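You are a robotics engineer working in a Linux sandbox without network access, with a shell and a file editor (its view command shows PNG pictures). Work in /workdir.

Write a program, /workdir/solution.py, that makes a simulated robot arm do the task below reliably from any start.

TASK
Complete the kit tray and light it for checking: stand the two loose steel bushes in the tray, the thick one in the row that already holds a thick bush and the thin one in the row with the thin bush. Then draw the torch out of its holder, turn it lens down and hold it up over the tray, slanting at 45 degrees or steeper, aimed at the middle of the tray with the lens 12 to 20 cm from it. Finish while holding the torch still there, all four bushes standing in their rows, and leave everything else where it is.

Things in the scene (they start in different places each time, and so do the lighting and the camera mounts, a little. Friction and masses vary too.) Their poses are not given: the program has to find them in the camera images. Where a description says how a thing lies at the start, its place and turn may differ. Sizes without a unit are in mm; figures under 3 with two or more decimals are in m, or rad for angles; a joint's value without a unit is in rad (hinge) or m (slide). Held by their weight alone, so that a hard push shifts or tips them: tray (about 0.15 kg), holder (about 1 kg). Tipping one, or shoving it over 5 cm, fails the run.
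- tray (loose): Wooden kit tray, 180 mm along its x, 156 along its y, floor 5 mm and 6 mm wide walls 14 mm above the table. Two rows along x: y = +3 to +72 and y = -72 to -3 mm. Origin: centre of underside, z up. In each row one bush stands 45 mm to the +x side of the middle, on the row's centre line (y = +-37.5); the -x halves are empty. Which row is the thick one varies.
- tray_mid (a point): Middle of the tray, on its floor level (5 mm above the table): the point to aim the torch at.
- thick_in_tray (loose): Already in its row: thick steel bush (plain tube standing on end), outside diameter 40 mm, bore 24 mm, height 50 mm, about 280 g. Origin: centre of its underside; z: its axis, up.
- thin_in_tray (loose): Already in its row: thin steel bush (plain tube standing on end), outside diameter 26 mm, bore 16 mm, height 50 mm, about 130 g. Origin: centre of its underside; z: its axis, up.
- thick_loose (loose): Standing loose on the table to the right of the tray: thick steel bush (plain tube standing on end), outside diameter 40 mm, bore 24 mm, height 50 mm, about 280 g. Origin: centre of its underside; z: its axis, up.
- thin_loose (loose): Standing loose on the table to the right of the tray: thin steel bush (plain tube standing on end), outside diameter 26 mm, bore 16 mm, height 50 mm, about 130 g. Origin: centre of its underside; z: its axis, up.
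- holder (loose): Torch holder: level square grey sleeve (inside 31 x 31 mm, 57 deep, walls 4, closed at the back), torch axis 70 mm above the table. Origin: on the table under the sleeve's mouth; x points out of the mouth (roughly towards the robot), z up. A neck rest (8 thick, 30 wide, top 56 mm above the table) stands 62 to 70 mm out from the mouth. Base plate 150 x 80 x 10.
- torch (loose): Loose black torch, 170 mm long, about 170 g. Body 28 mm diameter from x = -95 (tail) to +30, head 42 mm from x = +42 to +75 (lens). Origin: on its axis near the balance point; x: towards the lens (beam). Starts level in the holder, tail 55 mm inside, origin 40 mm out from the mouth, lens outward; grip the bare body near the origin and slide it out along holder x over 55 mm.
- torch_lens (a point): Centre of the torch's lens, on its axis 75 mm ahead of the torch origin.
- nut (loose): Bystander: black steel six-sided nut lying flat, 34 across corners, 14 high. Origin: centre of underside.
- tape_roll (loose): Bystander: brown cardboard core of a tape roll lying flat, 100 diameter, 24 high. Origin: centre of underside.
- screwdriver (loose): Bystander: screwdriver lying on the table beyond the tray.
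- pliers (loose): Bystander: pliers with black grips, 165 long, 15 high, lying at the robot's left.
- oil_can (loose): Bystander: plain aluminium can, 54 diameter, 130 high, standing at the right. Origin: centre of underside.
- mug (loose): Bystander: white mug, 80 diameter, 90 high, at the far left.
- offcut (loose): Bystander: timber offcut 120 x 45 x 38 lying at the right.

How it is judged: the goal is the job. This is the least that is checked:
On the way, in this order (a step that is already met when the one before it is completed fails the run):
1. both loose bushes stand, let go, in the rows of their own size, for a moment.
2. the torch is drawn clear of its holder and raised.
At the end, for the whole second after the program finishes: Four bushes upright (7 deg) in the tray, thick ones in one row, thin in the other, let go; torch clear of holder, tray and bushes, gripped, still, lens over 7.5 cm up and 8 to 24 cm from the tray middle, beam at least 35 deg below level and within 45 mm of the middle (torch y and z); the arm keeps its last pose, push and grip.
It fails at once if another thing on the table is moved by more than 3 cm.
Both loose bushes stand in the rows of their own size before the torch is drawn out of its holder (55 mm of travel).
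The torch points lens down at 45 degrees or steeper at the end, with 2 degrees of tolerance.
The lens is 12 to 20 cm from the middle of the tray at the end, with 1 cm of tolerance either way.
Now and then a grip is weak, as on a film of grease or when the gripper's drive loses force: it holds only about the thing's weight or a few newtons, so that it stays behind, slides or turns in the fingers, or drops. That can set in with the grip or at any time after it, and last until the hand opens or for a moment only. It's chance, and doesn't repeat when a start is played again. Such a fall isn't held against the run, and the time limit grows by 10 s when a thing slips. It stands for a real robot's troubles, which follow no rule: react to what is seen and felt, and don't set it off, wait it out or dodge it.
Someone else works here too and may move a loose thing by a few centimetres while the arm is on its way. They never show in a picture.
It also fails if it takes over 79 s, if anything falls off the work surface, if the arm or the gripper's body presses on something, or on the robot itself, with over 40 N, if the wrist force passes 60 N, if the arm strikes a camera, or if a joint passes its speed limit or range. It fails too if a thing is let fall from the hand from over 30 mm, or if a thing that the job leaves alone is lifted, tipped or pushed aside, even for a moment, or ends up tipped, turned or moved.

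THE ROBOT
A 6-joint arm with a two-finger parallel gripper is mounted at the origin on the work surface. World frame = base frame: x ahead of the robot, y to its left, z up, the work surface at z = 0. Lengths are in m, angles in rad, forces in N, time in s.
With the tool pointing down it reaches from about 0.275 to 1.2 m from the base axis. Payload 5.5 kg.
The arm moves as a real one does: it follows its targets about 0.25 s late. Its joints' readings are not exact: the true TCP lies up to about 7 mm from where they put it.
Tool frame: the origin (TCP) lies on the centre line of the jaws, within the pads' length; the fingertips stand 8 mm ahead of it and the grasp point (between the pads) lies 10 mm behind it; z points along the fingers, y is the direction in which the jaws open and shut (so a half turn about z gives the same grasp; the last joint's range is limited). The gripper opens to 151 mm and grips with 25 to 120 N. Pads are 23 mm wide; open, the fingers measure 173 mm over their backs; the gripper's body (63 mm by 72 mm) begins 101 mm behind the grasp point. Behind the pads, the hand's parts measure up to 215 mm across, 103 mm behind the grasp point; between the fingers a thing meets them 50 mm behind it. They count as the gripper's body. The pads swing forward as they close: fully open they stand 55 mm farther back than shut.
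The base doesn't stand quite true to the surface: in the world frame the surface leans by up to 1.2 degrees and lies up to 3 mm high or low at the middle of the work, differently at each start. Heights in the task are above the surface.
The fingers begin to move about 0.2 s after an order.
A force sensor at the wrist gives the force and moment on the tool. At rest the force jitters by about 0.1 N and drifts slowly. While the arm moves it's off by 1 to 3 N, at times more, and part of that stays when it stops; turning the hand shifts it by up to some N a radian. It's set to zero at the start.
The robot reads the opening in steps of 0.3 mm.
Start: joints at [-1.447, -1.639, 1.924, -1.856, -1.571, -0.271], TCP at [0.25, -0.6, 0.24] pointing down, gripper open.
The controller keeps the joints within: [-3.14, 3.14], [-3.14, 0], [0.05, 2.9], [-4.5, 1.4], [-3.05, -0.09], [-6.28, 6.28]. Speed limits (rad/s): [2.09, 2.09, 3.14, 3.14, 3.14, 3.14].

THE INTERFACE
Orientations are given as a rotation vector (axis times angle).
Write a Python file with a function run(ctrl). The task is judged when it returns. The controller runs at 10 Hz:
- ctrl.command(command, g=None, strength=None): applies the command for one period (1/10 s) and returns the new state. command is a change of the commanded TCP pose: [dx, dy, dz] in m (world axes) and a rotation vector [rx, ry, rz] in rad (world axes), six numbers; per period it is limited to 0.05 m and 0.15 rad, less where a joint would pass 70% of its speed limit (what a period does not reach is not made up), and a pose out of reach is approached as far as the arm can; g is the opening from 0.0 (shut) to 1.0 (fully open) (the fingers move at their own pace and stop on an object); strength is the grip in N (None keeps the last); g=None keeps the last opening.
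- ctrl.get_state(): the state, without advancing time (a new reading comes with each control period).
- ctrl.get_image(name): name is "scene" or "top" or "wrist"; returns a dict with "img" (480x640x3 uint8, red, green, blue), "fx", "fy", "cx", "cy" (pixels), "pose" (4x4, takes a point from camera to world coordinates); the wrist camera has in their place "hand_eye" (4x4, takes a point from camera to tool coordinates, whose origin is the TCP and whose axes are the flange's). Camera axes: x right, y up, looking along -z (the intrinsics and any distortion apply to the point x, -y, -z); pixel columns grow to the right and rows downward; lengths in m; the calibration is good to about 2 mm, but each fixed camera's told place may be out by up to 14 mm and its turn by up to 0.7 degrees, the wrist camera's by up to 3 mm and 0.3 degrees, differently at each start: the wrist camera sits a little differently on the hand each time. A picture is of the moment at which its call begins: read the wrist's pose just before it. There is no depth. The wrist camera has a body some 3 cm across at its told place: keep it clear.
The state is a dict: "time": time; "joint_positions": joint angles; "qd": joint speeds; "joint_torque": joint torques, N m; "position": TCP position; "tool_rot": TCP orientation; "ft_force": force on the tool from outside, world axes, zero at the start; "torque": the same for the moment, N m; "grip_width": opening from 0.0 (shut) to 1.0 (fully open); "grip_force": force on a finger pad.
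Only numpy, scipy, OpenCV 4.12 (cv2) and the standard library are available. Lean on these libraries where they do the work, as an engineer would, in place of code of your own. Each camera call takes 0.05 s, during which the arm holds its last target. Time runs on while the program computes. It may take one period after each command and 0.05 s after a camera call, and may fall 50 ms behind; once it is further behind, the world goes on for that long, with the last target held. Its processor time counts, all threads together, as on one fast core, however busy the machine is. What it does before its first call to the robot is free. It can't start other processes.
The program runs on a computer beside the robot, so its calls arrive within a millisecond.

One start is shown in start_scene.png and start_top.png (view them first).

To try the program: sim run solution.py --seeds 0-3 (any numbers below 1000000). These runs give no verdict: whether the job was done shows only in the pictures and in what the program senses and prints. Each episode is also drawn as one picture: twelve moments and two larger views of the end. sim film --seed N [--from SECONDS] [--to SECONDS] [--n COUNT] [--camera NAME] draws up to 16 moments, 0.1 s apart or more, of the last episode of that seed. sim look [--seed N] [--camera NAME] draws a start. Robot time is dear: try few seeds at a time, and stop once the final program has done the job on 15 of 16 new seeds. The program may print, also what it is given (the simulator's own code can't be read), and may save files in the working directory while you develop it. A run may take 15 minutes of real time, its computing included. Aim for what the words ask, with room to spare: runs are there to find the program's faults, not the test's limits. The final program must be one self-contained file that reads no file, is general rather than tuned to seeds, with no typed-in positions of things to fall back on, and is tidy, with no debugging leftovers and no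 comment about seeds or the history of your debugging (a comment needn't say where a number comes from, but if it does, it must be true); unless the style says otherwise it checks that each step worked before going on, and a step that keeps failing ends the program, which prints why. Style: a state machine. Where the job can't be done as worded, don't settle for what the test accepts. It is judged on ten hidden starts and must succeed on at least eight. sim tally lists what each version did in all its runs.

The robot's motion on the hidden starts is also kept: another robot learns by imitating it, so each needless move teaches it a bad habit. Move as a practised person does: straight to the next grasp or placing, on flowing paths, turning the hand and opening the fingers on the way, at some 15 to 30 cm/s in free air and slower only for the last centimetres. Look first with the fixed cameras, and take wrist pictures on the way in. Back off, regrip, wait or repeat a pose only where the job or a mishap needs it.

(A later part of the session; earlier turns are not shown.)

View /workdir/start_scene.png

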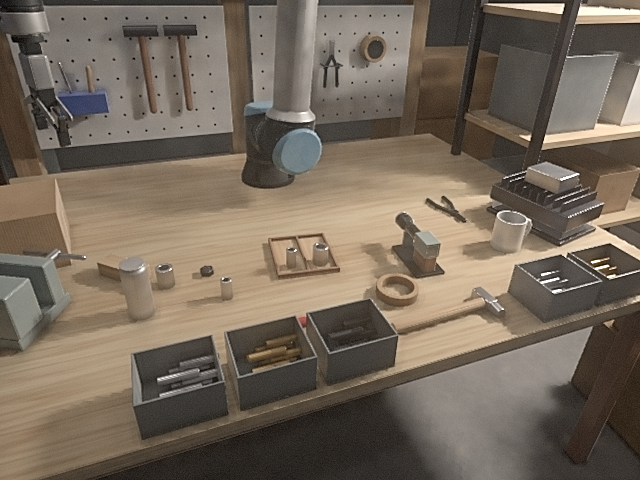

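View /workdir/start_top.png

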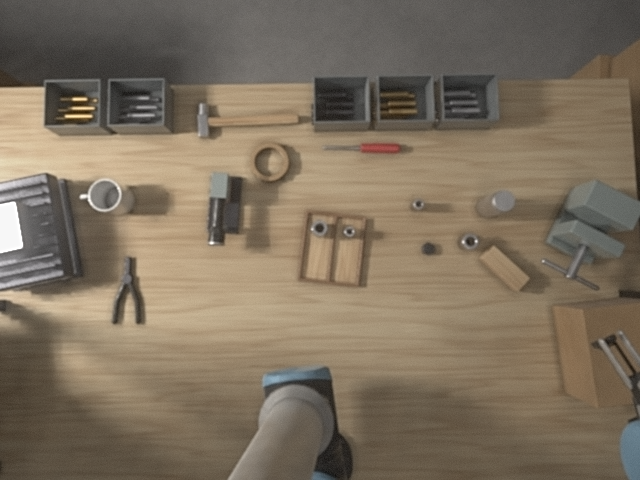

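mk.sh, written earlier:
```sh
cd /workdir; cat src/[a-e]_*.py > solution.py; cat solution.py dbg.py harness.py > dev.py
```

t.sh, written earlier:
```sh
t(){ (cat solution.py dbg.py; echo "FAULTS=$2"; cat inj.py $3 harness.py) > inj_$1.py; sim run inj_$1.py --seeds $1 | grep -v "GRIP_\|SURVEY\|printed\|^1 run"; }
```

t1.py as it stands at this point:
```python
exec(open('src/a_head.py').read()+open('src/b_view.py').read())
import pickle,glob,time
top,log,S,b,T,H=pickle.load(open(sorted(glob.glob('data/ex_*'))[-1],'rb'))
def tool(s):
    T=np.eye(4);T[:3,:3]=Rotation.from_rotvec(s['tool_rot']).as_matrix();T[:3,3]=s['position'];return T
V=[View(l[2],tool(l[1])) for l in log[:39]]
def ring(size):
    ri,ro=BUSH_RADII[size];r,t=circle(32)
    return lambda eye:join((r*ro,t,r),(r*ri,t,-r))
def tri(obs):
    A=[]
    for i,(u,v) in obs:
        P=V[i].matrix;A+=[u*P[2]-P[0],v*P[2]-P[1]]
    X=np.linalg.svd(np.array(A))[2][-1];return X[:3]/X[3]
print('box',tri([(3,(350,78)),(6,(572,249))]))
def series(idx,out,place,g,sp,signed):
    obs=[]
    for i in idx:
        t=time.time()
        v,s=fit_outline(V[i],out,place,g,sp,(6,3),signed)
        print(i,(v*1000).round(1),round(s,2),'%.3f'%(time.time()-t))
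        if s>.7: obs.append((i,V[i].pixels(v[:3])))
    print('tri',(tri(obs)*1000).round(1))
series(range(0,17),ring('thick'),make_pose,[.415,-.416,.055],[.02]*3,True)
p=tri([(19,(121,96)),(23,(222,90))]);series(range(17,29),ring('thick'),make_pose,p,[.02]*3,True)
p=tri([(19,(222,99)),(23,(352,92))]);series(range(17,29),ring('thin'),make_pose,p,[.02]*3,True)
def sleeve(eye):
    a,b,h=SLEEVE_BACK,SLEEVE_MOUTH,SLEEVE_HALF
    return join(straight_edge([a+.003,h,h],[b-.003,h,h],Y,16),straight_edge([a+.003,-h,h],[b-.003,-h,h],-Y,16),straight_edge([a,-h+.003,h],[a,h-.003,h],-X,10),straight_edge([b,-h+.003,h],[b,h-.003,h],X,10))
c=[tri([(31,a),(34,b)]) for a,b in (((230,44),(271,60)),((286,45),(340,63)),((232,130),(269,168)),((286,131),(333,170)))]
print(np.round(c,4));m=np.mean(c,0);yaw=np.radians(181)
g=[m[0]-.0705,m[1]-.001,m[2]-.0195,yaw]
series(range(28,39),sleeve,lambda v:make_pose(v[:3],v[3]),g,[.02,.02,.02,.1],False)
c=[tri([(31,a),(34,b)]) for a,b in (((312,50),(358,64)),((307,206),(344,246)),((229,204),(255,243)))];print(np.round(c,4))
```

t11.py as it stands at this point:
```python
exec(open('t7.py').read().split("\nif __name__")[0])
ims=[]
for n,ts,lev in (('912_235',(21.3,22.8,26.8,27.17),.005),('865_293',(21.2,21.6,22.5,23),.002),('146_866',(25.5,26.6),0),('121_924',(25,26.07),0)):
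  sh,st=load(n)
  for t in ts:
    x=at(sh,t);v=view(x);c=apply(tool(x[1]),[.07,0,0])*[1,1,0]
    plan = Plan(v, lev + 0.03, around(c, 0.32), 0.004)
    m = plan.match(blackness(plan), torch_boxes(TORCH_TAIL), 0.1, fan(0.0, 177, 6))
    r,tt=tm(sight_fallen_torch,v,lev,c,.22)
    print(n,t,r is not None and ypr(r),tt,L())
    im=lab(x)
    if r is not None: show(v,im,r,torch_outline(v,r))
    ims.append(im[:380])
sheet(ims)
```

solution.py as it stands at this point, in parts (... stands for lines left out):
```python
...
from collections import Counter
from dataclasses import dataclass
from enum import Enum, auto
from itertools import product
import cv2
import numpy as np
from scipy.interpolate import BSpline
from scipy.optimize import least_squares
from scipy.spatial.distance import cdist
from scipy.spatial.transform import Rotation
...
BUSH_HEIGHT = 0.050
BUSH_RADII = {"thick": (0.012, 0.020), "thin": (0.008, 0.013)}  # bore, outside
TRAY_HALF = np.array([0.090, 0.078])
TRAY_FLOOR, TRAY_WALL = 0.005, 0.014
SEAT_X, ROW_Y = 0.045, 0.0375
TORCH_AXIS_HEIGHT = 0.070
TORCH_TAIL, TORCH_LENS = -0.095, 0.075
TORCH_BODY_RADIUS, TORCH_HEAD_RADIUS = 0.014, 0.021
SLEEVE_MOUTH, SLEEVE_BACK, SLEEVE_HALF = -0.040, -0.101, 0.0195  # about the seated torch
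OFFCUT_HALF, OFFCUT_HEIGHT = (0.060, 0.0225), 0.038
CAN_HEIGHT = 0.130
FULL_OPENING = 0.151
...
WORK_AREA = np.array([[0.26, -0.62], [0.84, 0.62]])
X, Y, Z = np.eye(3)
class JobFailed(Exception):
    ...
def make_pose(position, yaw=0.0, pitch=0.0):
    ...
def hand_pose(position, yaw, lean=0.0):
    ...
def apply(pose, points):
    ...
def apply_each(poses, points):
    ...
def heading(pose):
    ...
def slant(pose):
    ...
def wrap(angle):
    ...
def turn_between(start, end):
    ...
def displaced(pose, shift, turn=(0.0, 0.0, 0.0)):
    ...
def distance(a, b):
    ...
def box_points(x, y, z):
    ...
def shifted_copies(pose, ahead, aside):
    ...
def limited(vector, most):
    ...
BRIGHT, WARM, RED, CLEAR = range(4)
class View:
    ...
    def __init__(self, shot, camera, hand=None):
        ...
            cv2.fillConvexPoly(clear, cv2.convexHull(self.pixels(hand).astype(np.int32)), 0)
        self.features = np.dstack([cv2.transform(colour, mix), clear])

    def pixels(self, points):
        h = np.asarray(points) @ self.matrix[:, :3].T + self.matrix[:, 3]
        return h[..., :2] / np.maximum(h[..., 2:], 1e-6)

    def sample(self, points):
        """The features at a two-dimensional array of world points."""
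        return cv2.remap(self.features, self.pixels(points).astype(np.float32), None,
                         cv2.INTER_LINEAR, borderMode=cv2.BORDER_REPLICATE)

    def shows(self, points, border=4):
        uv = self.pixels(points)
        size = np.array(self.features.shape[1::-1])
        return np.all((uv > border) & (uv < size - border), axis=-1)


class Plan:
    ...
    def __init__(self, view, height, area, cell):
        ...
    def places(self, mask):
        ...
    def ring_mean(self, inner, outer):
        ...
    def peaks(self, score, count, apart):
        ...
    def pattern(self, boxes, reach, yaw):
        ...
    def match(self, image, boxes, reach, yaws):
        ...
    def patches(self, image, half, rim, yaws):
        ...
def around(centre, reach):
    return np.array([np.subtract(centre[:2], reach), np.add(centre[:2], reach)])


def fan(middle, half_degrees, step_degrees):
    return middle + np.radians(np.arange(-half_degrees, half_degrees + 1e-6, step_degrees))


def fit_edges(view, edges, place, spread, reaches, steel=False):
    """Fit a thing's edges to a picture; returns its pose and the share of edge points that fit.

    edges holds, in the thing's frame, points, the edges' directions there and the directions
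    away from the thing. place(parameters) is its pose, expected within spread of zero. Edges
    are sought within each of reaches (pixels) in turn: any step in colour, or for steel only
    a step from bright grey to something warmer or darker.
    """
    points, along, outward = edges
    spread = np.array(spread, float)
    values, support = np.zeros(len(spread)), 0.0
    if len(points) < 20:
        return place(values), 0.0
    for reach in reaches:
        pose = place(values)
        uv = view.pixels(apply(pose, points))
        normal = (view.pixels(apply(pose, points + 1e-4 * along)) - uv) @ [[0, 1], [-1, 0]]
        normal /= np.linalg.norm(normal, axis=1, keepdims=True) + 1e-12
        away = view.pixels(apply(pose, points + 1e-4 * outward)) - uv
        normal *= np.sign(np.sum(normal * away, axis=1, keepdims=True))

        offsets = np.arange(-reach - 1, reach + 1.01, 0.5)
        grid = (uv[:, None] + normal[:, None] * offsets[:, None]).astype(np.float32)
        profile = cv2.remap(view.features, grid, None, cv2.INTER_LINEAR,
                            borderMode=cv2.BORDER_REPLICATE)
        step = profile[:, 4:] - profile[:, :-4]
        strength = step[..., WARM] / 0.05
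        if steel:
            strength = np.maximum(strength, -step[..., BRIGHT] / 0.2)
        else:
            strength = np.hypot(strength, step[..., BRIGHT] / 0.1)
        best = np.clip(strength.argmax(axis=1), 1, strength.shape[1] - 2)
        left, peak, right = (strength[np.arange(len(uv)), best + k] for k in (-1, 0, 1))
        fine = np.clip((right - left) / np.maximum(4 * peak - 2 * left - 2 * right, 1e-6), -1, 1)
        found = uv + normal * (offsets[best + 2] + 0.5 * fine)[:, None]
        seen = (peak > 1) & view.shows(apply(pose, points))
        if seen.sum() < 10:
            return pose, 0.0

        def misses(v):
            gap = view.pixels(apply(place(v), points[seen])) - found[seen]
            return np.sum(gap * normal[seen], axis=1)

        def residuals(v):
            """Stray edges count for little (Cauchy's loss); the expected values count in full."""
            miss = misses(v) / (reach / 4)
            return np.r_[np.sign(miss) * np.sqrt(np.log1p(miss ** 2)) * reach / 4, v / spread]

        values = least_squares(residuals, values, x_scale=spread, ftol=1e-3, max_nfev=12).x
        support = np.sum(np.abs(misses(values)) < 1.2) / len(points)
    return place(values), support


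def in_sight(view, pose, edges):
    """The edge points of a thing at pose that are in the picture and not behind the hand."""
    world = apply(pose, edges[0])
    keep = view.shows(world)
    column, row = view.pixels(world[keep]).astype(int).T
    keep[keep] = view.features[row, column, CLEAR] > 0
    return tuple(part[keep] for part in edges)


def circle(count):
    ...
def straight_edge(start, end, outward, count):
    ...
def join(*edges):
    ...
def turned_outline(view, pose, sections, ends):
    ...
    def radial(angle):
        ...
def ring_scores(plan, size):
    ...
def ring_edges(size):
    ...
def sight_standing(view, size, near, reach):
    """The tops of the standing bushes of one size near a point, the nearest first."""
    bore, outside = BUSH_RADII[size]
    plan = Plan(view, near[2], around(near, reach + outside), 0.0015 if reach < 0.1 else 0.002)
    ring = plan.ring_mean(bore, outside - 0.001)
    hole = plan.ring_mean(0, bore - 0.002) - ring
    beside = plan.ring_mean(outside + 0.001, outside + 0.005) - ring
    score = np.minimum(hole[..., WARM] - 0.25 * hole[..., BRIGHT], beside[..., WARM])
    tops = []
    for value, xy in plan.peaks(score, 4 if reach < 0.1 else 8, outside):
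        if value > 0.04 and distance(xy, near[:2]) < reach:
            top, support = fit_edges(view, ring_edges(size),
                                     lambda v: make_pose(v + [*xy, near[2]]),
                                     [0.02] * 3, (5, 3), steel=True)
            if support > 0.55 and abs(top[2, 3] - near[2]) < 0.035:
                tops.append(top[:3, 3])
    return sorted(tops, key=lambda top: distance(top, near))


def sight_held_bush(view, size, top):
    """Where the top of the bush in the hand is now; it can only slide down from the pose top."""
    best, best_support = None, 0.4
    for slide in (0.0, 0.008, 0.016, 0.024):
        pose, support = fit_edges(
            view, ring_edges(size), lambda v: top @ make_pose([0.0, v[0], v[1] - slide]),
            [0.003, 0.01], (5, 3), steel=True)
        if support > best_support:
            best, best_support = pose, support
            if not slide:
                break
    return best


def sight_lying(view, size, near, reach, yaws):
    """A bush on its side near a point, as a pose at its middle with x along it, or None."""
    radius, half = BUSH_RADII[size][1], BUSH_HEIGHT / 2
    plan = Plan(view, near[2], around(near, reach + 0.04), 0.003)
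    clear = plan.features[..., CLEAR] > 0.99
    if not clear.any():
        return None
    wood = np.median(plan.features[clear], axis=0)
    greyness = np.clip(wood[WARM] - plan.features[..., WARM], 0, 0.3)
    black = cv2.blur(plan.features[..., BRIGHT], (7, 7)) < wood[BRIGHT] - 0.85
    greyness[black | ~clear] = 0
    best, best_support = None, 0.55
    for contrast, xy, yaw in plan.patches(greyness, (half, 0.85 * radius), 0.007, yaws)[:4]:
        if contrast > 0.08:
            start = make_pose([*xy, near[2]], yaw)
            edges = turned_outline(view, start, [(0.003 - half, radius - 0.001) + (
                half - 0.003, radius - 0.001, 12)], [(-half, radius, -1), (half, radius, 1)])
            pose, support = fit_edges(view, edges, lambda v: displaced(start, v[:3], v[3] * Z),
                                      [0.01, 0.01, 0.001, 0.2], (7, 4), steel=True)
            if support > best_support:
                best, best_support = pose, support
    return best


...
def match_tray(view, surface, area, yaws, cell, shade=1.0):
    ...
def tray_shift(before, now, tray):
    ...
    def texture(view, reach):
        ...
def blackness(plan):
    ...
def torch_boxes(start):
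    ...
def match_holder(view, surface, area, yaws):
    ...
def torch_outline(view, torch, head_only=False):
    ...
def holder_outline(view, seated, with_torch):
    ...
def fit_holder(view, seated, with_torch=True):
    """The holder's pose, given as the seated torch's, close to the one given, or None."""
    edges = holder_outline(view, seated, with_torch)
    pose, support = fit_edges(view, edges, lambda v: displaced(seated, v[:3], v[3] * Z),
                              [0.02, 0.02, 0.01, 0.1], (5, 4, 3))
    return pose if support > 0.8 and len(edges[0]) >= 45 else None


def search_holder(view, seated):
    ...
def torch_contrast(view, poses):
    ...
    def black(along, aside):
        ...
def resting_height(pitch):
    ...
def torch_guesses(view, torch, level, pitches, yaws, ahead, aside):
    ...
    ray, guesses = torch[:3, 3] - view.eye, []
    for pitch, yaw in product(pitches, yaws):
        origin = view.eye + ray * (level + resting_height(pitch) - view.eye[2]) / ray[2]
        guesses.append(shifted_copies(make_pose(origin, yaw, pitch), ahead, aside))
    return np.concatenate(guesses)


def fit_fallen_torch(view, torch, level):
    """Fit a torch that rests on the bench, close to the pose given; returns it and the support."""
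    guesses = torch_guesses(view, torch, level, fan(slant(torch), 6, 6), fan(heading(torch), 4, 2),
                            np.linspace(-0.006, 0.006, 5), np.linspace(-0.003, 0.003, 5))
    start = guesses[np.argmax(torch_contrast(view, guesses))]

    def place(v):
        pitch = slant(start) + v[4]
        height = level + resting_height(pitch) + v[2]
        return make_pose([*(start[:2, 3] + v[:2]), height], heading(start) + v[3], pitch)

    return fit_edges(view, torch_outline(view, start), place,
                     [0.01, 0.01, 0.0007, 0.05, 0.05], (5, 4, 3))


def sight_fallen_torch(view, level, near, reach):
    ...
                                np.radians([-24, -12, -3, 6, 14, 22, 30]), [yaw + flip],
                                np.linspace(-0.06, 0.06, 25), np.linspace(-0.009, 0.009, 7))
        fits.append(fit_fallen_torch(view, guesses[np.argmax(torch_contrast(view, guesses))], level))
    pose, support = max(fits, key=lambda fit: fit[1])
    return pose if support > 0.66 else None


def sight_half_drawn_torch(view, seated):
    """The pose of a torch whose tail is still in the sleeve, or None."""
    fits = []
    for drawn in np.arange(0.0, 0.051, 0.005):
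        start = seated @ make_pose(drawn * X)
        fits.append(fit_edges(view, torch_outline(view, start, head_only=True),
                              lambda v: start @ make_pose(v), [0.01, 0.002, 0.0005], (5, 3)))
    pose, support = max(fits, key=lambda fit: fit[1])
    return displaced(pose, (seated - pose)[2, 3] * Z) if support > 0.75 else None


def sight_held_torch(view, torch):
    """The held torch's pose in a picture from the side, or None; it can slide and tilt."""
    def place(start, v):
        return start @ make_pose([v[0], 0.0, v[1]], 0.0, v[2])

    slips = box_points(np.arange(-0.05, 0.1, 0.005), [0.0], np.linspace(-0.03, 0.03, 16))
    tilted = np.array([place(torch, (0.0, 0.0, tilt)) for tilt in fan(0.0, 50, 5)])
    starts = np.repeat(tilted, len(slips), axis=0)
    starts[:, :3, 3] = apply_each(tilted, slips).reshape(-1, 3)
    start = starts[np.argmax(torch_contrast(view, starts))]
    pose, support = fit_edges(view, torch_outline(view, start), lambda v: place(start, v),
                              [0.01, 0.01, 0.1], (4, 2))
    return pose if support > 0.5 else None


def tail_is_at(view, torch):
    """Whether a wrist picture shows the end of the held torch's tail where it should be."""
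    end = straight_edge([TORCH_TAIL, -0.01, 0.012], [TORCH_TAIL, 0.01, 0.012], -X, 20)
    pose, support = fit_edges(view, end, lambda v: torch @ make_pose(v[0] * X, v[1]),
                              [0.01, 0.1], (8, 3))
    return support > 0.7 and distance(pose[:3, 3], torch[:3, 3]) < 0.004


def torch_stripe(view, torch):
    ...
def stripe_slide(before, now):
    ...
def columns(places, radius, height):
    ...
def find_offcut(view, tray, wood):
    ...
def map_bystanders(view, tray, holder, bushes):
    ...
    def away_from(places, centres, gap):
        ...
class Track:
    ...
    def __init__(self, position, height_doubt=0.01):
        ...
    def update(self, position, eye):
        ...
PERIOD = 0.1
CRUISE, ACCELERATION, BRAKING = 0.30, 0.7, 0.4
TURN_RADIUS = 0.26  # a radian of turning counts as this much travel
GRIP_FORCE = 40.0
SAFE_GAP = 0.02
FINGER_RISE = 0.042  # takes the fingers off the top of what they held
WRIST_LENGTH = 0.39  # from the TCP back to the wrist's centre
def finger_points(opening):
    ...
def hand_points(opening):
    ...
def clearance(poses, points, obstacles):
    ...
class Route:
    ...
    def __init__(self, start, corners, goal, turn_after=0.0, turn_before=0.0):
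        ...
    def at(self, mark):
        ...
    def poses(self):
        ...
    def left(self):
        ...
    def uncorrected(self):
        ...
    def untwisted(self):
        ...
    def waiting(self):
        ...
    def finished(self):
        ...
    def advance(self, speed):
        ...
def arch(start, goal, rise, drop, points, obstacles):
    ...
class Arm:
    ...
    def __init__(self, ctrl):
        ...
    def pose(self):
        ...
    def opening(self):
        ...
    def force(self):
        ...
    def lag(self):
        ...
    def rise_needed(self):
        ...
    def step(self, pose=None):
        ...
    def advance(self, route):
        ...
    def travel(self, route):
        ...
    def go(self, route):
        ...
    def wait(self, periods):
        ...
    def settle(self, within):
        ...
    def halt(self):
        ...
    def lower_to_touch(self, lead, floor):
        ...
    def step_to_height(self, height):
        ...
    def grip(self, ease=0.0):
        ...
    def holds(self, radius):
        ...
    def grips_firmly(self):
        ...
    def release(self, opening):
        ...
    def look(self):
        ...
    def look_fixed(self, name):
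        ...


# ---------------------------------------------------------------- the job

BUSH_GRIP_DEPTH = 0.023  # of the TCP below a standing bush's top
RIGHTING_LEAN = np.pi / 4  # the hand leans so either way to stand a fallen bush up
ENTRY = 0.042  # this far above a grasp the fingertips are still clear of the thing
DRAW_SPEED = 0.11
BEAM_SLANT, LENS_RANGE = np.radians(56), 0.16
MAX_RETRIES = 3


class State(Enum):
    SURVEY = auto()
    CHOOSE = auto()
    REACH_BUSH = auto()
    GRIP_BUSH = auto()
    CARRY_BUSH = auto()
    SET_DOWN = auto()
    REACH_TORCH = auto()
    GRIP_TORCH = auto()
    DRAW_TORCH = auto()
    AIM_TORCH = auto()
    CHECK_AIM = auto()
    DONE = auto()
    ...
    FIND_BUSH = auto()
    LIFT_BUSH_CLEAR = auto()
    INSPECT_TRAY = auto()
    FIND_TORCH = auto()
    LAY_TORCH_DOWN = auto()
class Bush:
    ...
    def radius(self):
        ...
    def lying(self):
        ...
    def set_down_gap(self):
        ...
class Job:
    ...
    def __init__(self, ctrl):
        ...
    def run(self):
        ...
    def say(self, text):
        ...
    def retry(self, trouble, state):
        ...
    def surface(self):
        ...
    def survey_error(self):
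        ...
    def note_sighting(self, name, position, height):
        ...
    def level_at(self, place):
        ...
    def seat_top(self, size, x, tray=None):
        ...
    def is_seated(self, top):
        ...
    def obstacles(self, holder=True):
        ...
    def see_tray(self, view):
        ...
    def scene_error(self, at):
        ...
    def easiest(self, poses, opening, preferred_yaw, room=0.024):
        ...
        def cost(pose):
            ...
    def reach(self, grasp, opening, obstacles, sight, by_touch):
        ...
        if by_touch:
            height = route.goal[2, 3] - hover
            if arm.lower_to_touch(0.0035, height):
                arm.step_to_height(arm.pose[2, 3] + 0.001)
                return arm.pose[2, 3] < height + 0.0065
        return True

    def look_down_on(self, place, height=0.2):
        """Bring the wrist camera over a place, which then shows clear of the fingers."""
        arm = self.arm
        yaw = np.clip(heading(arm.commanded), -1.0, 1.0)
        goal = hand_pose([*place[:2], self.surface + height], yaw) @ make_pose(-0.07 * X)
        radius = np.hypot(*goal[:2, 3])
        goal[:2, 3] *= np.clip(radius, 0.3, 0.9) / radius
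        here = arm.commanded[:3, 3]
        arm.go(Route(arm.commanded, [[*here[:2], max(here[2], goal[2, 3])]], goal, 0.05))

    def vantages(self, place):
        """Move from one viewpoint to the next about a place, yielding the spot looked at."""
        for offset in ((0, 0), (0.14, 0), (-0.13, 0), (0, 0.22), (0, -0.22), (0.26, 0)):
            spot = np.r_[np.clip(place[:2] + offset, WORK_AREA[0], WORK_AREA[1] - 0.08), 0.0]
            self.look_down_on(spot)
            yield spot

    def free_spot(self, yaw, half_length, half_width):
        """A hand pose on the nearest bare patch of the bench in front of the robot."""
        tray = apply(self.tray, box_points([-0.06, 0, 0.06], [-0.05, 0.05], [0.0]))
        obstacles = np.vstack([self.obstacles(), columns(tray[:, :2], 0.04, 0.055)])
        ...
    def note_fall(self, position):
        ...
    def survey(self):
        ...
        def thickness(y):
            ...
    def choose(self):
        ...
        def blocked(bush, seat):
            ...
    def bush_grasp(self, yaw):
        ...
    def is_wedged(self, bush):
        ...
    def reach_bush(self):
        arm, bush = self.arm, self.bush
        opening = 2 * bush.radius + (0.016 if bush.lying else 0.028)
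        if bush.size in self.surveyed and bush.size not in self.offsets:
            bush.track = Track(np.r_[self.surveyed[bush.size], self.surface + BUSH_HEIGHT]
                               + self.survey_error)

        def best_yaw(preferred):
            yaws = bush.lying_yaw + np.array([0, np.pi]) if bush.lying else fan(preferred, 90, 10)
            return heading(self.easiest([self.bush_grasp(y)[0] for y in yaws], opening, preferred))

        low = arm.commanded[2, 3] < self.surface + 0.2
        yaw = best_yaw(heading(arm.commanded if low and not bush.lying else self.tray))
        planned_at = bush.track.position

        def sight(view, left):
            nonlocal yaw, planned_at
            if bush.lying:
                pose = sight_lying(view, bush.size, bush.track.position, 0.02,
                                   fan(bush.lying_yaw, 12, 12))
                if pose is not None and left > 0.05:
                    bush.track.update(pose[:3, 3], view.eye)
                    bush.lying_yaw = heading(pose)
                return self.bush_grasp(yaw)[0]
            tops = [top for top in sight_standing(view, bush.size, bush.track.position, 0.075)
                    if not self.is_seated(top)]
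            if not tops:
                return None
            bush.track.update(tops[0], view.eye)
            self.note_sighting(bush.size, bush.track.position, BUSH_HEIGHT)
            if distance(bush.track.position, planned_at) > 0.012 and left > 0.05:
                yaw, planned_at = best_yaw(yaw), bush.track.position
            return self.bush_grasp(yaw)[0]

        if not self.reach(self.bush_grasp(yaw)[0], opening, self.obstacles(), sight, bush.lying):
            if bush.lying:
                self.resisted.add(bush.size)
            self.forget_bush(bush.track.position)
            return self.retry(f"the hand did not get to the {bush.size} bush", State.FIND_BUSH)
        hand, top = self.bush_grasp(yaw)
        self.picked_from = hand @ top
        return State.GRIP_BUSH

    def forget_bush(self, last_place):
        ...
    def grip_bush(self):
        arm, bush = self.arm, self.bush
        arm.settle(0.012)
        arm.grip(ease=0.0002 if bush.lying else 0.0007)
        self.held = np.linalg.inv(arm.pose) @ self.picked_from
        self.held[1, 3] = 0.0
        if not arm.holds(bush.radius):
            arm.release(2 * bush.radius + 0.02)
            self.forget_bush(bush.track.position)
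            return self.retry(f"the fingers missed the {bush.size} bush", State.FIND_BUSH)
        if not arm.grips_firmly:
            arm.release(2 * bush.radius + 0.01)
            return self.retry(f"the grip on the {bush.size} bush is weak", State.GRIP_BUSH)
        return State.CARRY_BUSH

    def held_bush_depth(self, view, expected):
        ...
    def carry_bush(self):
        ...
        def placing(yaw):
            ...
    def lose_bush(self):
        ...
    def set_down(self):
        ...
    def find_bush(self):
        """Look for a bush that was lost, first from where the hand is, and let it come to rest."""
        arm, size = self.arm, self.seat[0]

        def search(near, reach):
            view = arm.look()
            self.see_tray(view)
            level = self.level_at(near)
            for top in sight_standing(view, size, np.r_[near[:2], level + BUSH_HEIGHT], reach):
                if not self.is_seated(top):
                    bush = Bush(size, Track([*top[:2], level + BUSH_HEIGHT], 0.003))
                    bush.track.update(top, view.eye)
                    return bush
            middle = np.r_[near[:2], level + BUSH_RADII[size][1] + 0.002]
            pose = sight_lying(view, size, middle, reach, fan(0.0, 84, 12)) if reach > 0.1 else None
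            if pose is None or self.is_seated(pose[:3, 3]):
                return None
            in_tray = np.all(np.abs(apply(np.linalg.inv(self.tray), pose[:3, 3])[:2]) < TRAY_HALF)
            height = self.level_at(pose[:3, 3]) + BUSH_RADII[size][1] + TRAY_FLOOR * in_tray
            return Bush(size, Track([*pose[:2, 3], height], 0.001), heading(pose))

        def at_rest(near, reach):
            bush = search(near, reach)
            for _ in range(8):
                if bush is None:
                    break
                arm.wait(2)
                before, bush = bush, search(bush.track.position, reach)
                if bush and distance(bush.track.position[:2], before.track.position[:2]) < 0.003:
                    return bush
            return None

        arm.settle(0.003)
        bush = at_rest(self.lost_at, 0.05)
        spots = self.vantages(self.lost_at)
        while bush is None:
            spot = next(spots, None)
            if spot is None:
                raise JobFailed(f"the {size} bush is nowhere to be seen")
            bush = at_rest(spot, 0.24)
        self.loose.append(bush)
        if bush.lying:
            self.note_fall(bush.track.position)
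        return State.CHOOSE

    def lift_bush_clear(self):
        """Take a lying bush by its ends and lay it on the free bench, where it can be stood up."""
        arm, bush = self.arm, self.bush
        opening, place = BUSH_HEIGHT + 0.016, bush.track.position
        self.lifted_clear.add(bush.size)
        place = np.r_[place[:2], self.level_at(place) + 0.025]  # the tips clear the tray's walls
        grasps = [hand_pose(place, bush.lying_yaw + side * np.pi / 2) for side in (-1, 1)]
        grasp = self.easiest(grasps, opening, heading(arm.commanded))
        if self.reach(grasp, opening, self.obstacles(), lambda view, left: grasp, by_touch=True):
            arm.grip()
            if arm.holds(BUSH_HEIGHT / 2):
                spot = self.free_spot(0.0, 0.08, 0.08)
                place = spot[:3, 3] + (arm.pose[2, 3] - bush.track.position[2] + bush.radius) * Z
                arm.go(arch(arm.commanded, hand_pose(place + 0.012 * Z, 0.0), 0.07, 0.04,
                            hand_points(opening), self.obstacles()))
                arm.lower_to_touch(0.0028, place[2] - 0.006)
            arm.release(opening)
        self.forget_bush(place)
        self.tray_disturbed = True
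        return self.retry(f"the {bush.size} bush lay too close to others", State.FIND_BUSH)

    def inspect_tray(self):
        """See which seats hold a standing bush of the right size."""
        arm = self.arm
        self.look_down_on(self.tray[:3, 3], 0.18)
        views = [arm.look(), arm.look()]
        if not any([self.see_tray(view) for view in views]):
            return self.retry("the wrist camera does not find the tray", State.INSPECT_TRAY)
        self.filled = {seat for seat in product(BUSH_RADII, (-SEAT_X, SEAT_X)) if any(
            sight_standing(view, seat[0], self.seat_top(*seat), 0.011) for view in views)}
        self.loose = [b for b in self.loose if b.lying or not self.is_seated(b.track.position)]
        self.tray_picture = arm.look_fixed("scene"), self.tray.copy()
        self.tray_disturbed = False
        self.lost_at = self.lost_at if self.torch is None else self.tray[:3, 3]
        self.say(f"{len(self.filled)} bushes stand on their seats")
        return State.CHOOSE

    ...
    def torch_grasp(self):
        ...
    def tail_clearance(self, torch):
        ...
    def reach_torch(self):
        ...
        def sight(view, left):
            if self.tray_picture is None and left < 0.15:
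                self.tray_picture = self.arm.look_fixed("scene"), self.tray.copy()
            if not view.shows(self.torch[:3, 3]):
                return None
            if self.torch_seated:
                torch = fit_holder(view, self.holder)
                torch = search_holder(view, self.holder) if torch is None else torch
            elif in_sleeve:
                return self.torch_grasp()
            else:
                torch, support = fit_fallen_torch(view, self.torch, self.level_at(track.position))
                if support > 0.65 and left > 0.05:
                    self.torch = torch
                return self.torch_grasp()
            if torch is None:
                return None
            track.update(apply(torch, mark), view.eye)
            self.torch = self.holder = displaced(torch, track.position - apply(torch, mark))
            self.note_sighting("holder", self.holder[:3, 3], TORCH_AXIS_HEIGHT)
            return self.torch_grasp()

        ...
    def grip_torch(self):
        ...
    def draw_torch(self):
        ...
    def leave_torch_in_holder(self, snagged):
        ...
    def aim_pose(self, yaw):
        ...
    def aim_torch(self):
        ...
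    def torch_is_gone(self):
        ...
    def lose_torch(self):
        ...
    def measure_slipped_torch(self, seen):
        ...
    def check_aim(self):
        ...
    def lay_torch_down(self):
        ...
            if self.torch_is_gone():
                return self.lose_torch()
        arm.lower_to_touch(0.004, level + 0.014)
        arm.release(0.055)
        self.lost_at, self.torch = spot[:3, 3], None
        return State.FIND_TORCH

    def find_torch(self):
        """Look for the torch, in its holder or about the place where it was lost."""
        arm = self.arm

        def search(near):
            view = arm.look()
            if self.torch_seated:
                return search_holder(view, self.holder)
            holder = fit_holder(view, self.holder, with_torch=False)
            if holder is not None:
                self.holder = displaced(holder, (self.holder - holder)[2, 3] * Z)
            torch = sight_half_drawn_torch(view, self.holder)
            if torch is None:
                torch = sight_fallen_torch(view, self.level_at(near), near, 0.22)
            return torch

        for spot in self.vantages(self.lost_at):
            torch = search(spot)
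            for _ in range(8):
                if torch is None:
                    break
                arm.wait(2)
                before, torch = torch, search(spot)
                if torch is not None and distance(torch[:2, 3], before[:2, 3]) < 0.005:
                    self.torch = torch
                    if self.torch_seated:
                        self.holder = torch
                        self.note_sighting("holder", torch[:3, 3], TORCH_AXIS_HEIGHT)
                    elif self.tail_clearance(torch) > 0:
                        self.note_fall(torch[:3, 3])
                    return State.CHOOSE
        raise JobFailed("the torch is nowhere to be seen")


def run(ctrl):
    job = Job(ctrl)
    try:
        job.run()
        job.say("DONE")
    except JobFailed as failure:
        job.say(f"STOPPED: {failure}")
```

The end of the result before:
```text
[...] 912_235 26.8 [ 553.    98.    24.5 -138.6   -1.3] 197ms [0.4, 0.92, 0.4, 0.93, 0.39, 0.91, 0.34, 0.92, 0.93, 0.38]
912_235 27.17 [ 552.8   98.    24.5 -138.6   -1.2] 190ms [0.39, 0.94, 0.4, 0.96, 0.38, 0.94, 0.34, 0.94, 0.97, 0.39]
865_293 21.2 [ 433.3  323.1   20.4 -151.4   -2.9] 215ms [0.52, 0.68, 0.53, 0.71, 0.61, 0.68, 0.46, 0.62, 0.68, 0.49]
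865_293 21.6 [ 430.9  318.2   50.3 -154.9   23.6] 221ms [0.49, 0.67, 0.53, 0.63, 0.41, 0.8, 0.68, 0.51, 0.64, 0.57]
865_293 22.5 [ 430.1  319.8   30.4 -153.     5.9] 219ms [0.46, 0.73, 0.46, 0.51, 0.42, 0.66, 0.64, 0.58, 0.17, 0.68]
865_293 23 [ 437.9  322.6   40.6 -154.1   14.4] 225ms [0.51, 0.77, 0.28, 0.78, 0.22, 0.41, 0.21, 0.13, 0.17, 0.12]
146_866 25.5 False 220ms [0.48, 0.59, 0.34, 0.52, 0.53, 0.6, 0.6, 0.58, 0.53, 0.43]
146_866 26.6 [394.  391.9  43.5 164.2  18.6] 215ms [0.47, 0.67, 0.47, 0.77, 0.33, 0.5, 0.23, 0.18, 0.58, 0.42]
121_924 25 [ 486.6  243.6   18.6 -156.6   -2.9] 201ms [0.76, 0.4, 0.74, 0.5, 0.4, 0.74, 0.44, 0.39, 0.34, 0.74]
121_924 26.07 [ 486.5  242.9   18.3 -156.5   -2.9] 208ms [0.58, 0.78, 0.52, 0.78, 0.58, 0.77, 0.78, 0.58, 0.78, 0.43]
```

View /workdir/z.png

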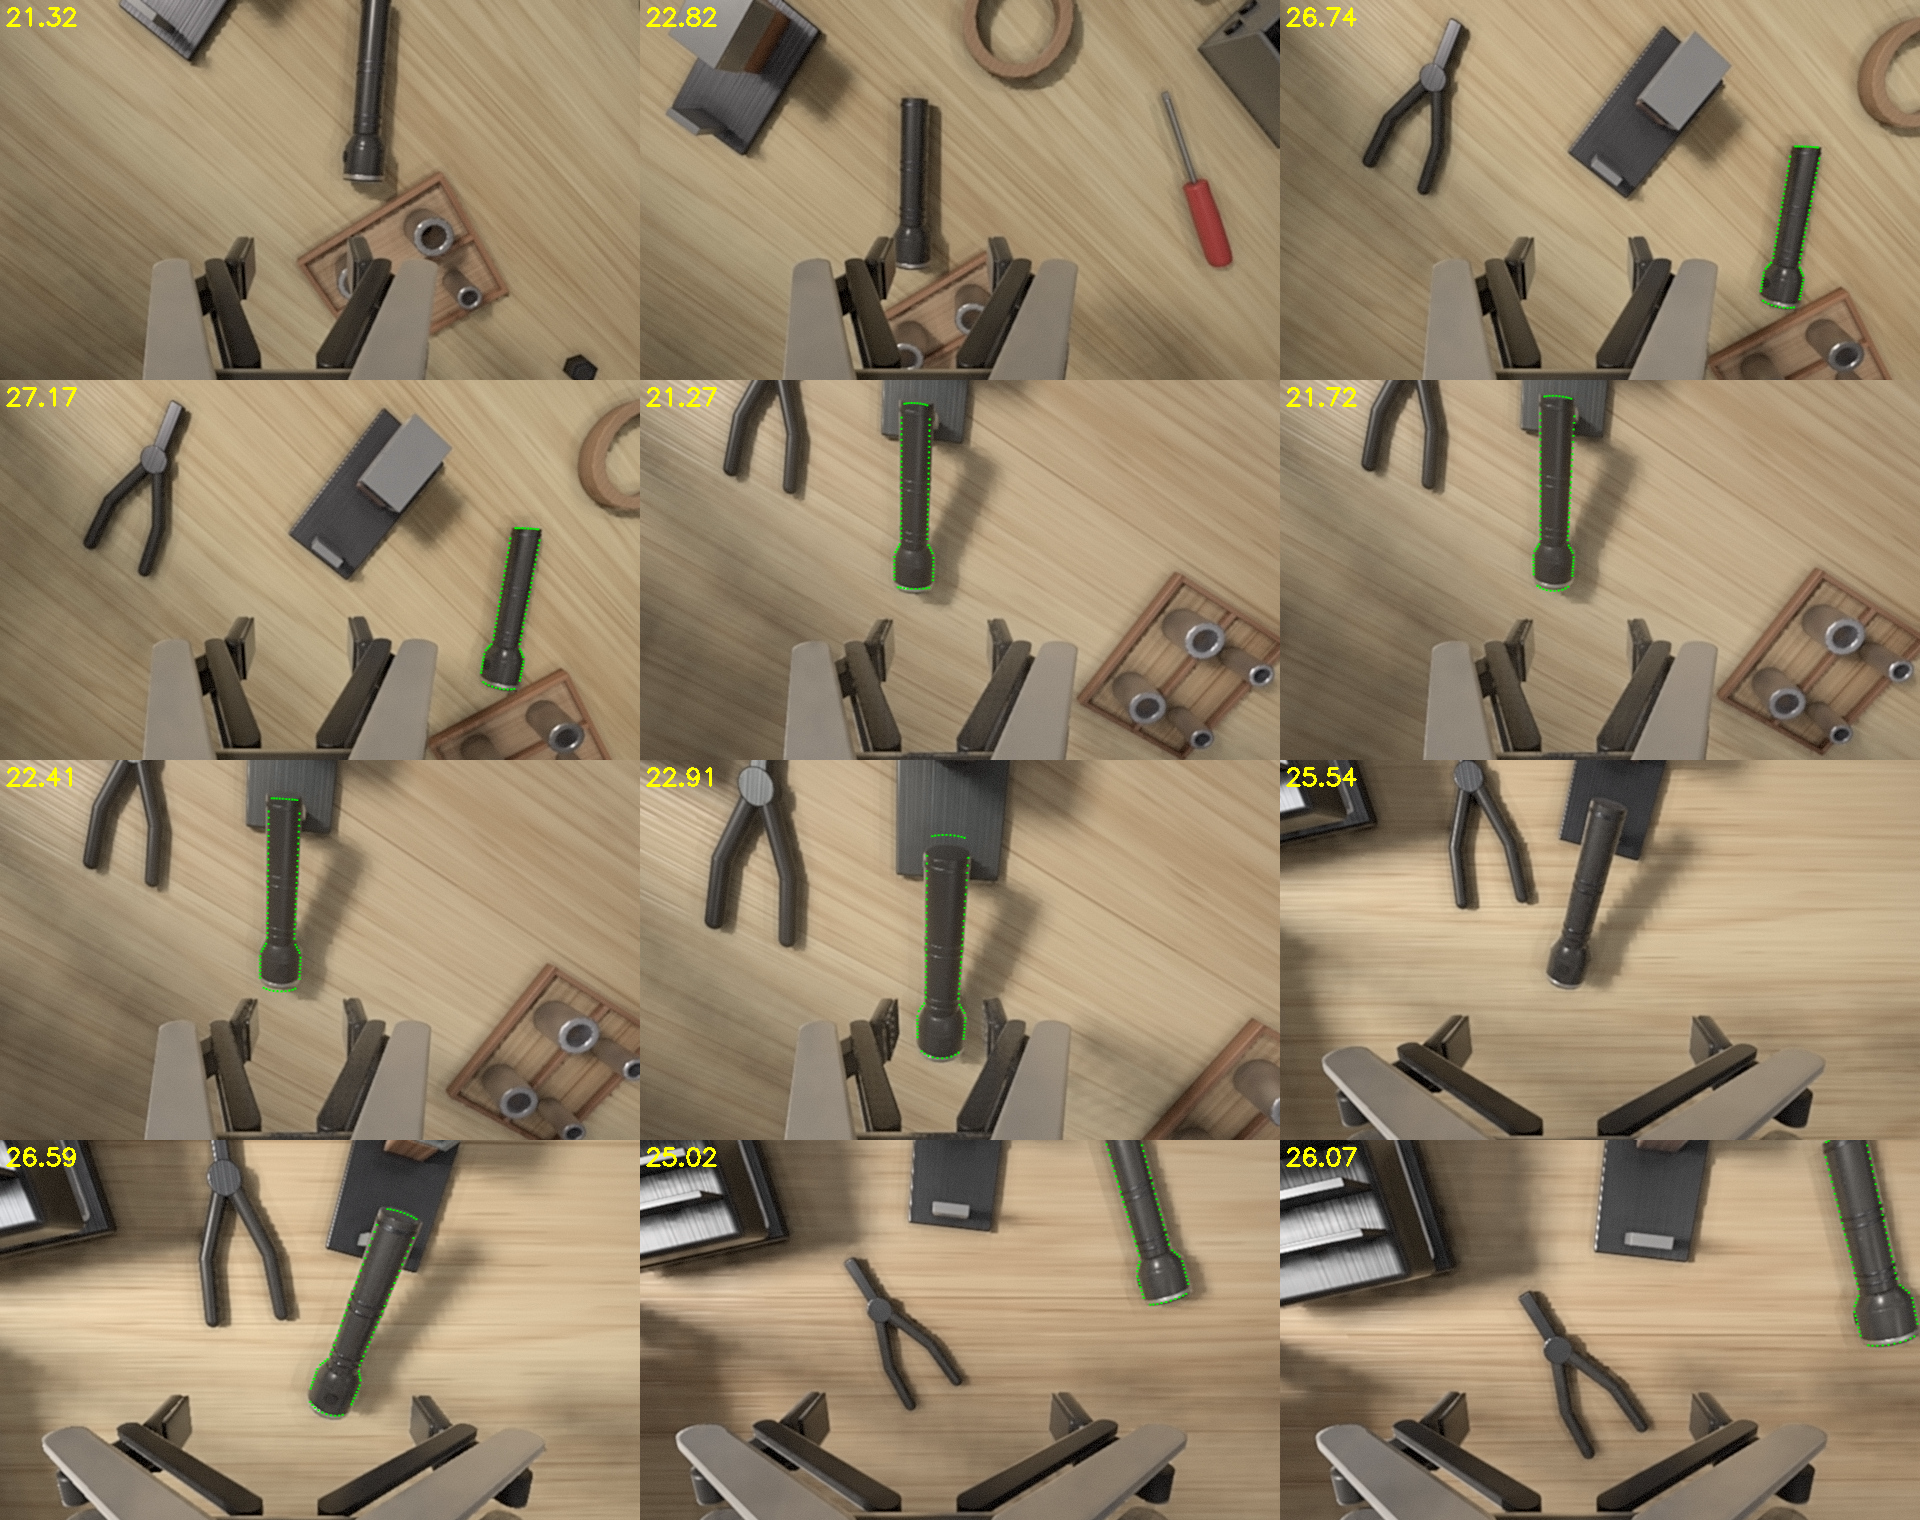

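```bash
cd /workdir; python3 - <<'E'
s=open('src/b_view.py').read()
a=s.index("def fit_edges("); b=s.index("def in_sight(")
s=s[:a]+'''def match_edges(view, edges, pose, reach, steel):
    """Seek a thing's edges in a picture, within reach pixels of where its pose puts them.

    An edge is any step in colour, or for steel a step from bright grey to warmer or darker.
    Returns a function that gives, for a pose, the pixel distances from the edges found.
    """
    points, along, outward = edges
    uv = view.pixels(apply(pose, points))
    normal = (view.pixels(apply(pose, points + 1e-4 * along)) - uv) @ [[0, 1], [-1, 0]]
    normal /= np.linalg.norm(normal, axis=1, keepdims=True) + 1e-12
    away = view.pixels(apply(pose, points + 1e-4 * outward)) - uv
    normal *= np.sign(np.sum(normal * away, axis=1, keepdims=True))

    offsets = np.arange(-reach - 1, reach + 1.01, 0.5)
    profile = view.read(uv[:, None] + normal[:, None] * offsets[:, None])
    step = profile[:, 4:] - profile[:, :-4]
    if steel:
        strength = np.maximum(step[..., WARM] / 0.05, -step[..., BRIGHT] / 0.2)
    else:
        strength = np.hypot(step[..., WARM] / 0.05, step[..., BRIGHT] / 0.1)
    best = np.clip(strength.argmax(axis=1), 1, strength.shape[1] - 2)
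    left, peak, right = (strength[np.arange(len(uv)), best + k] for k in (-1, 0, 1))
    fine = np.clip((right - left) / np.maximum(4 * peak - 2 * left - 2 * right, 1e-6), -1, 1)
    found = uv + normal * (offsets[best + 2] + 0.5 * fine)[:, None]
    seen = (peak > 1) & view.shows(apply(pose, points))
    points, found, normal = points[seen], found[seen], normal[seen]
    return lambda at: np.sum((view.pixels(apply(at, points)) - found) * normal, axis=1)


def fit_edges(sightings, place, spread, reaches, steel=False):
    """Fit a thing's edges to pictures; returns its pose and the share of edge points that fit.

    sightings are pairs of a view and the thing's edges: in its own frame, points, the edges'
    directions there and the directions away from it. place(parameters) is its pose, expected
    within spread of zero. The edges are sought within each of reaches in turn.
    """
    spread = np.array(spread, float)
    values, total = np.zeros(len(spread)), sum(len(edges[0]) for _, edges in sightings)
    if total < 20:
        return place(values), 0.0
    for reach in reaches:
        matches = [match_edges(*sighting, place(values), reach, steel) for sighting in sightings]

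        def misses(v):
            pose = place(v)
            return np.concatenate([match(pose) for match in matches])

        def residuals(v):
            """Stray edges count for little (Cauchy's loss); the expected values count in full."""
            miss = misses(v) / (reach / 4)
            return np.r_[np.sign(miss) * np.sqrt(np.log1p(miss ** 2)) * reach / 4, v / spread]

        values = least_squares(residuals, values, x_scale=spread, ftol=1e-3, max_nfev=15).x
    return place(values), np.sum(np.abs(misses(values)) < 1.2) / total


'''+s[b:]
a=s.index("    def sample(self"); b=s.index("    def shows(")
s=s[:a]+'''    def read(self, pixels):
        """The features at a two-dimensional array of pixel positions."""
        return cv2.remap(self.features, pixels.astype(np.float32), None, cv2.INTER_LINEAR,
                         borderMode=cv2.BORDER_REPLICATE)

    def sample(self, points):
        return self.read(self.pixels(points))

'''+s[b:]
open('src/b_view.py','w').write(s)

s=open('src/c_things.py').read()
s=s.replace("fit_edges(view, ring_edges(size),","fit_edges([(view, ring_edges(size))],").replace("            view, ring_edges(size), lambda","            [(view, ring_edges(size))], lambda").replace("fit_edges(view, edges, lambda","fit_edges([(view, edges)], lambda").replace("fit_edges(view, end, lambda","fit_edges([(view, end)], lambda").replace("fit_edges(view, torch_outline(view, start, head_only=True),","fit_edges([(view, torch_outline(view, start, head_only=True))],").replace("fit_edges(view, torch_outline(view, start), lambda","fit_edges([(view, torch_outline(view, start))], lambda")
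a=s.index("def fit_fallen_torch("); b=s.index("def sight_half_drawn_torch(")
s=s[:a]+'''def spot_fallen_torch(view, level, near, reach):
    """Rough poses, by one picture, of what may be the torch lying or leaning on something."""
    plan = Plan(view, level + 0.03, around(near, reach + 0.1), 0.004)
    matches = plan.match(blackness(plan), torch_boxes(TORCH_TAIL), 0.1, fan(0.0, 177, 6))
    return [make_pose([*xy, level + 0.03], yaw + flip)
            for (score, xy, yaw), flip in product(matches[:5], (0.0, np.pi)) if score > 0.45]


def fit_fallen_torch(views, level, rough):
    """The torch's pose from rough ones in the first of two pictures, or None.

    One picture from above hardly tells a torch that leans from one that lies flat.
    """
    def best(guesses):
        return guesses[np.argmax(sum(torch_contrast(view, guesses) for view in views))]

    fits = []
    for start in rough:
        start = best(torch_guesses(views[0], start, level, np.radians(np.arange(-27, 34, 6)),
                                   [heading(start)], np.linspace(-0.06, 0.06, 25),
                                   np.linspace(-0.009, 0.009, 7)))
        start = best(torch_guesses(views[0], start, level, fan(slant(start), 6, 3),
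                                   fan(heading(start), 4, 2), np.linspace(-0.006, 0.006, 5),
                                   np.linspace(-0.003, 0.003, 5)))
        fits.append(fit_edges(
            [(view, torch_outline(view, start)) for view in views],
            lambda v: displaced(start @ make_pose(np.zeros(3), 0.0, v[4]), v[:3], v[3] * Z),
            [0.01, 0.01, 0.003, 0.05, 0.05], (5, 4, 3)))
    pose, support = max(fits, key=lambda fit: fit[1])
    pose[2, 3] = max(pose[2, 3], level + resting_height(slant(pose)) - 0.003)
    return pose if support > 0.58 else None


'''+s[b:]
open('src/c_things.py','w').write(s)

s=open('src/e_job.py').read()
a=s.index("    def find_torch("); b=s.index("def run(ctrl)")
s=s[:a]+'''    def torch_in_holder(self, view):
        """The torch's pose if the picture shows it in the holder, else None."""
        if self.torch_seated:
            return search_holder(view, self.holder)
        holder = fit_holder(view, self.holder, with_torch=False)
        if holder is not None:
            self.holder = displaced(holder, (self.holder - holder)[2, 3] * Z)
        return sight_half_drawn_torch(view, self.holder)

    def torch_on_bench(self, view, near):
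        """The pose of the fallen torch, if the picture shows it, with a second one from aside."""
        arm, level = self.arm, self.level_at(near)
        rough = spot_fallen_torch(view, level, near, 0.22)
        if not rough:
            return None
        across = rough[0][:3, 1] * np.sign(rough[0][:3, 1] @ (near * [1, 1, 0]))
        self.look_down_on(rough[0][:3, 3] + 0.1 * across, TORCH_LOOK_HEIGHT)
        return fit_fallen_torch([view, arm.look()], level, rough)

    def find_torch(self):
        """Look for the torch, in its holder or about the place where it was lost."""
        in_holder = distance(self.lost_at, self.holder[:3, 3]) < 0.03
        for spot in self.vantages(self.lost_at, 0.17 if in_holder else TORCH_LOOK_HEIGHT):
            view = self.arm.look()
            self.torch = self.torch_in_holder(view) if in_holder else None
            if self.torch is not None:
                if self.torch_seated:
                    self.holder = self.torch
                    self.note_sighting("holder", self.holder[:3, 3], TORCH_AXIS_HEIGHT)
                return State.CHOOSE
            self.torch = None if self.torch_seated else self.torch_on_bench(view, spot)
            if self.torch is not None:
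                self.note_fall(self.torch[:3, 3])
                return State.CHOOSE
        raise JobFailed("the torch is nowhere to be seen")


'''+s[b:]
s=s.replace("DRAW_SPEED = 0.11\n","DRAW_SPEED = 0.11\nTORCH_LOOK_HEIGHT = 0.26\n")
s=s.replace('''    def vantages(self, place):
        """Move from one viewpoint to the next about a place, yielding the spot looked at."""
        for offset in ((0, 0), (0.14, 0), (-0.13, 0), (0, 0.22), (0, -0.22), (0.26, 0)):
            spot = np.r_[np.clip(place[:2] + offset, WORK_AREA[0], WORK_AREA[1] - 0.08), 0.0]
            self.look_down_on(spot)
''','''    def vantages(self, place, height):
        """Move from one viewpoint to the next about a place, yielding the spot looked at."""
        for offset in ((0, 0), (0.14, 0), (0.06, 0.22), (-0.13, 0), (0.06, -0.22), (0.26, 0)):
            spot = np.r_[np.clip(place[:2] + offset, WORK_AREA[0], WORK_AREA[1] - 0.08), 0.0]
            self.look_down_on(spot, height)
''').replace("def look_down_on(self, place, height=0.2):","def look_down_on(self, place, height):").replace("self.vantages(self.lost_at)","self.vantages(self.lost_at, 0.21)")
a=s.index("            if not view.shows(self.torch[:3, 3]):"); b=s.index("            if torch is None:\n                return None\n            track.update")
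s=s[:a]+'''            if not self.torch_seated:
                return self.torch_grasp()
            if not view.shows(self.torch[:3, 3]):
                return None
            torch = fit_holder(view, self.holder)
            torch = search_holder(view, self.holder) if torch is None else torch
'''+s[b:]
a=s.index("        self.lifted_clear.add(bush.size)\n"); b=s.index("    def inspect_tray(")
s=s[:a]+'''        place = np.r_[place[:2], self.level_at(place) + 0.025]  # the tips clear the tray's walls
        grasps = [hand_pose(place, bush.lying_yaw + side * np.pi / 2) for side in (-1, 1)]
        grasp = self.easiest(grasps, opening, heading(arm.commanded))
        if self.reach(grasp, opening, self.obstacles(), lambda view, left: grasp, by_touch=True):
            arm.grip()
            above_bench = arm.pose[2, 3] - bush.track.position[2] + bush.radius
            spot = displaced(self.free_spot(0.0, 0.08, 0.08), (above_bench + 0.012) * Z)
            route = arch(arm.commanded, spot, 0.07, 0.04, hand_points(opening), self.obstacles())
            while not route.finished:
                if not arm.holds(BUSH_HEIGHT / 2):
                    return self.lose_bush()
                arm.advance(route)
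            arm.lower_to_touch(0.0028, spot[2, 3] - 0.018)
            arm.release(opening)
            place = spot[:3, 3]
        self.lifted_clear.add(bush.size)
        self.forget_bush(place)
        return self.retry(f"the {bush.size} bush lay too close to others", State.FIND_BUSH)

'''+s[b:]
s=s.replace("        arm, bush = self.arm, self.bush\n        opening, place = BUSH_HEIGHT","        arm, bush, self.tray_disturbed = self.arm, self.bush, True\n        opening, place = BUSH_HEIGHT").replace("        arm, bush, self.tray_disturbed = self.arm, self.bush, True\n","        arm, bush = self.arm, self.bush\n        self.tray_disturbed = True\n")
open('src/e_job.py','w').write(s)
E
sh mk.sh; grep -n "fit_edges(" solution.py; cat > t11.py <<'E'
exec(open('t7.py').read().split("\nif __name__")[0])
for n,ts,lev in (('912_235',((21.3,22.8),(22.8,26.8),(26.8,22.8)),.005),('865_293',((21.2,23),),.002),('146_866',((25.5,26.6),),0),('121_924',((25,26.07),),0)):
  sh,st=load(n)
  for t,t2 in ts:
    x=at(sh,t);v=view(x);c=apply(tool(x[1]),[.07,0,0])*[1,1,0]
    r,tt=tm(fit_fallen_torch,[v,view(at(sh,t2))],lev,spot_fallen_torch(v,lev,c,.22))
    print(n,t,r is not None and ypr(r),tt,L())
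E
python3 t11.py;  . ./t.sh; t 23 '[("AIM_TORCH",None,0.0)]'; t 22 '[("CARRY_BUSH","thick",0.6),("AIM_TORCH",None,0.85)]'
```

```text
259:def fit_edges(sightings, place, spread, reaches, steel=False):
368:            top, support = fit_edges([(view, ring_edges(size))],
380:        pose, support = fit_edges(
407:            pose, support = fit_edges([(view, edges)], lambda v: displaced(start, v[:3], v[3] * Z),
501:    pose, support = fit_edges([(view, edges)], lambda v: displaced(seated, v[:3], v[3] * Z),
580:        fits.append(fit_edges(
594:        fits.append(fit_edges([(view, torch_outline(view, start, head_only=True))],
610:    pose, support = fit_edges([(view, torch_outline(view, start))], lambda v: place(start, v),
618:    pose, support = fit_edges([(view, end)], lambda v: torch @ make_pose(v[0] * X, v[1]),
912_235 21.3 [ 553.2   98.    24.  -140.1   -4.8] 259ms [0.61, 0.4, 0.25, 0.34, 0.46, 0.39, 0.38, 0.62, 0.32, 0.28]
912_235 22.8 [ 553.5   97.9   23.6 -140.4   -4.4] 269ms [0.43, 0.81, 0.48, 0.81, 0.43, 0.68, 0.81, 0.44, 0.79, 0.47]
912_235 26.8 [ 553.6   97.9   23.5 -140.3   -4.2] 269ms [0.46, 0.81, 0.43, 0.81, 0.29, 0.66, 0.42, 0.79, 0.79, 0.41]
865_293 21.2 [ 431.   319.3   48.3 -154.5   23.7] 289ms [0.38, 0.54, 0.63, 0.79, 0.34, 0.81, 0.19, 0.16, 0.54, 0.45]
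146_866 25.5 [386.7 395.   50.4 165.3  27.7] 298ms [0.71, 0.38, 0.43, 0.67, 0.44, 0.69, 0.32, 0.41, 0.61, 0.46]
121_924 25 [ 486.6  242.8   17.9 -156.4   -2.7] 269ms [0.76, 0.52, 0.75, 0.48, 0.51, 0.76, 0.76, 0.54, 0.51, 0.76]
seed 23: ran (33.85 s, 0.55 s of it while the program computed)
  peaks (forces smoothed over 0.04 s; joint_speed as a share of its limit): {'wrist_N': 22.82, 'joint_speed': 0.65}; upsets: ['thick_loose was moved 27 mm at 4.3 s']
      0.0 s  REACH_BUSH
      3.6 s  CARRY_BUSH
      5.7 s  SET_DOWN
          contact -2.4 mm from estimate, F 15.3; tray z 7.8; yaw -16
      7.0 s  REACH_BUSH
     10.1 s  CARRY_BUSH
     12.6 s  SET_DOWN
          contact -2.4 mm from estimate, F 8.9; tray z 7.9; yaw -14
     13.9 s  REACH_TORCH
          levels {'thin': 7.5, 'tray': 7.9, 'thick': 10.2, 'holder': 6.1} skew 1.1 width 25.1 [-0.7  1.   5.8]
     17.3 s  DRAW_TORCH
     18.2 s  AIM_TORCH
          INJECT AIM_TORCH None 0.0
     19.1 s  the torch slipped out of the fingers
     19.1 s  FIND_TORCH
          torch [0.502 0.412 0.054] 139 25
     22.0 s  REACH_TORCH
          levels {'thin': 7.5, 'tray': 7.9, 'thick': 10.2, 'holder': 6.1} skew 1.1 width 24.3 [-1.3  1.7  5. ]
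     27.5 s  AIM_TORCH
     30.2 s  CHECK_AIM
     31.0 s  slant 50 deg, lens 15.5 cm from the tray's middle, beam 18 mm off it
     31.7 s  the aim had to be corrected
     31.7 s  CHECK_AIM
     32.3 s  slant 56 deg, lens 16.2 cm from the tray's middle, beam 1 mm off it
     32.3 s  DONE
    log data/run_1799216162_758
seed 23 drawn, picture: /workdir/pics/film_38_23.png
seed 22: ran (35.58 s, 1.53 s of it while the program computed)
  peaks (forces smoothed over 0.04 s; joint_speed as a share of its limit): {'wrist_N': 23.32, 'joint_speed': 0.4}
      0.0 s  REACH_BUSH
      3.7 s  CARRY_BUSH
      5.6 s  SET_DOWN
          contact -1.8 mm from estimate, F 15.4; tray z 1.3; yaw 4
      7.0 s  REACH_BUSH
      9.5 s  CARRY_BUSH
          INJECT CARRY_BUSH thick 0.6
     11.1 s  the thick bush slipped out of the fingers
     11.1 s  FIND_BUSH
     13.0 s  INSPECT_TRAY
     14.1 s  3 bushes stand on their seats
          lying [ 0.52  -0.115  0.026] 89
     14.1 s  LIFT_BUSH_CLEAR
     22.5 s  the thick bush lay too close to others
     22.5 s  FIND_BUSH
     33.8 s  STOPPED: the thick bush is nowhere to be seen
    log data/run_1799216220_625
seed 22 drawn, picture: /workdir/pics/film_39_22.png
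```

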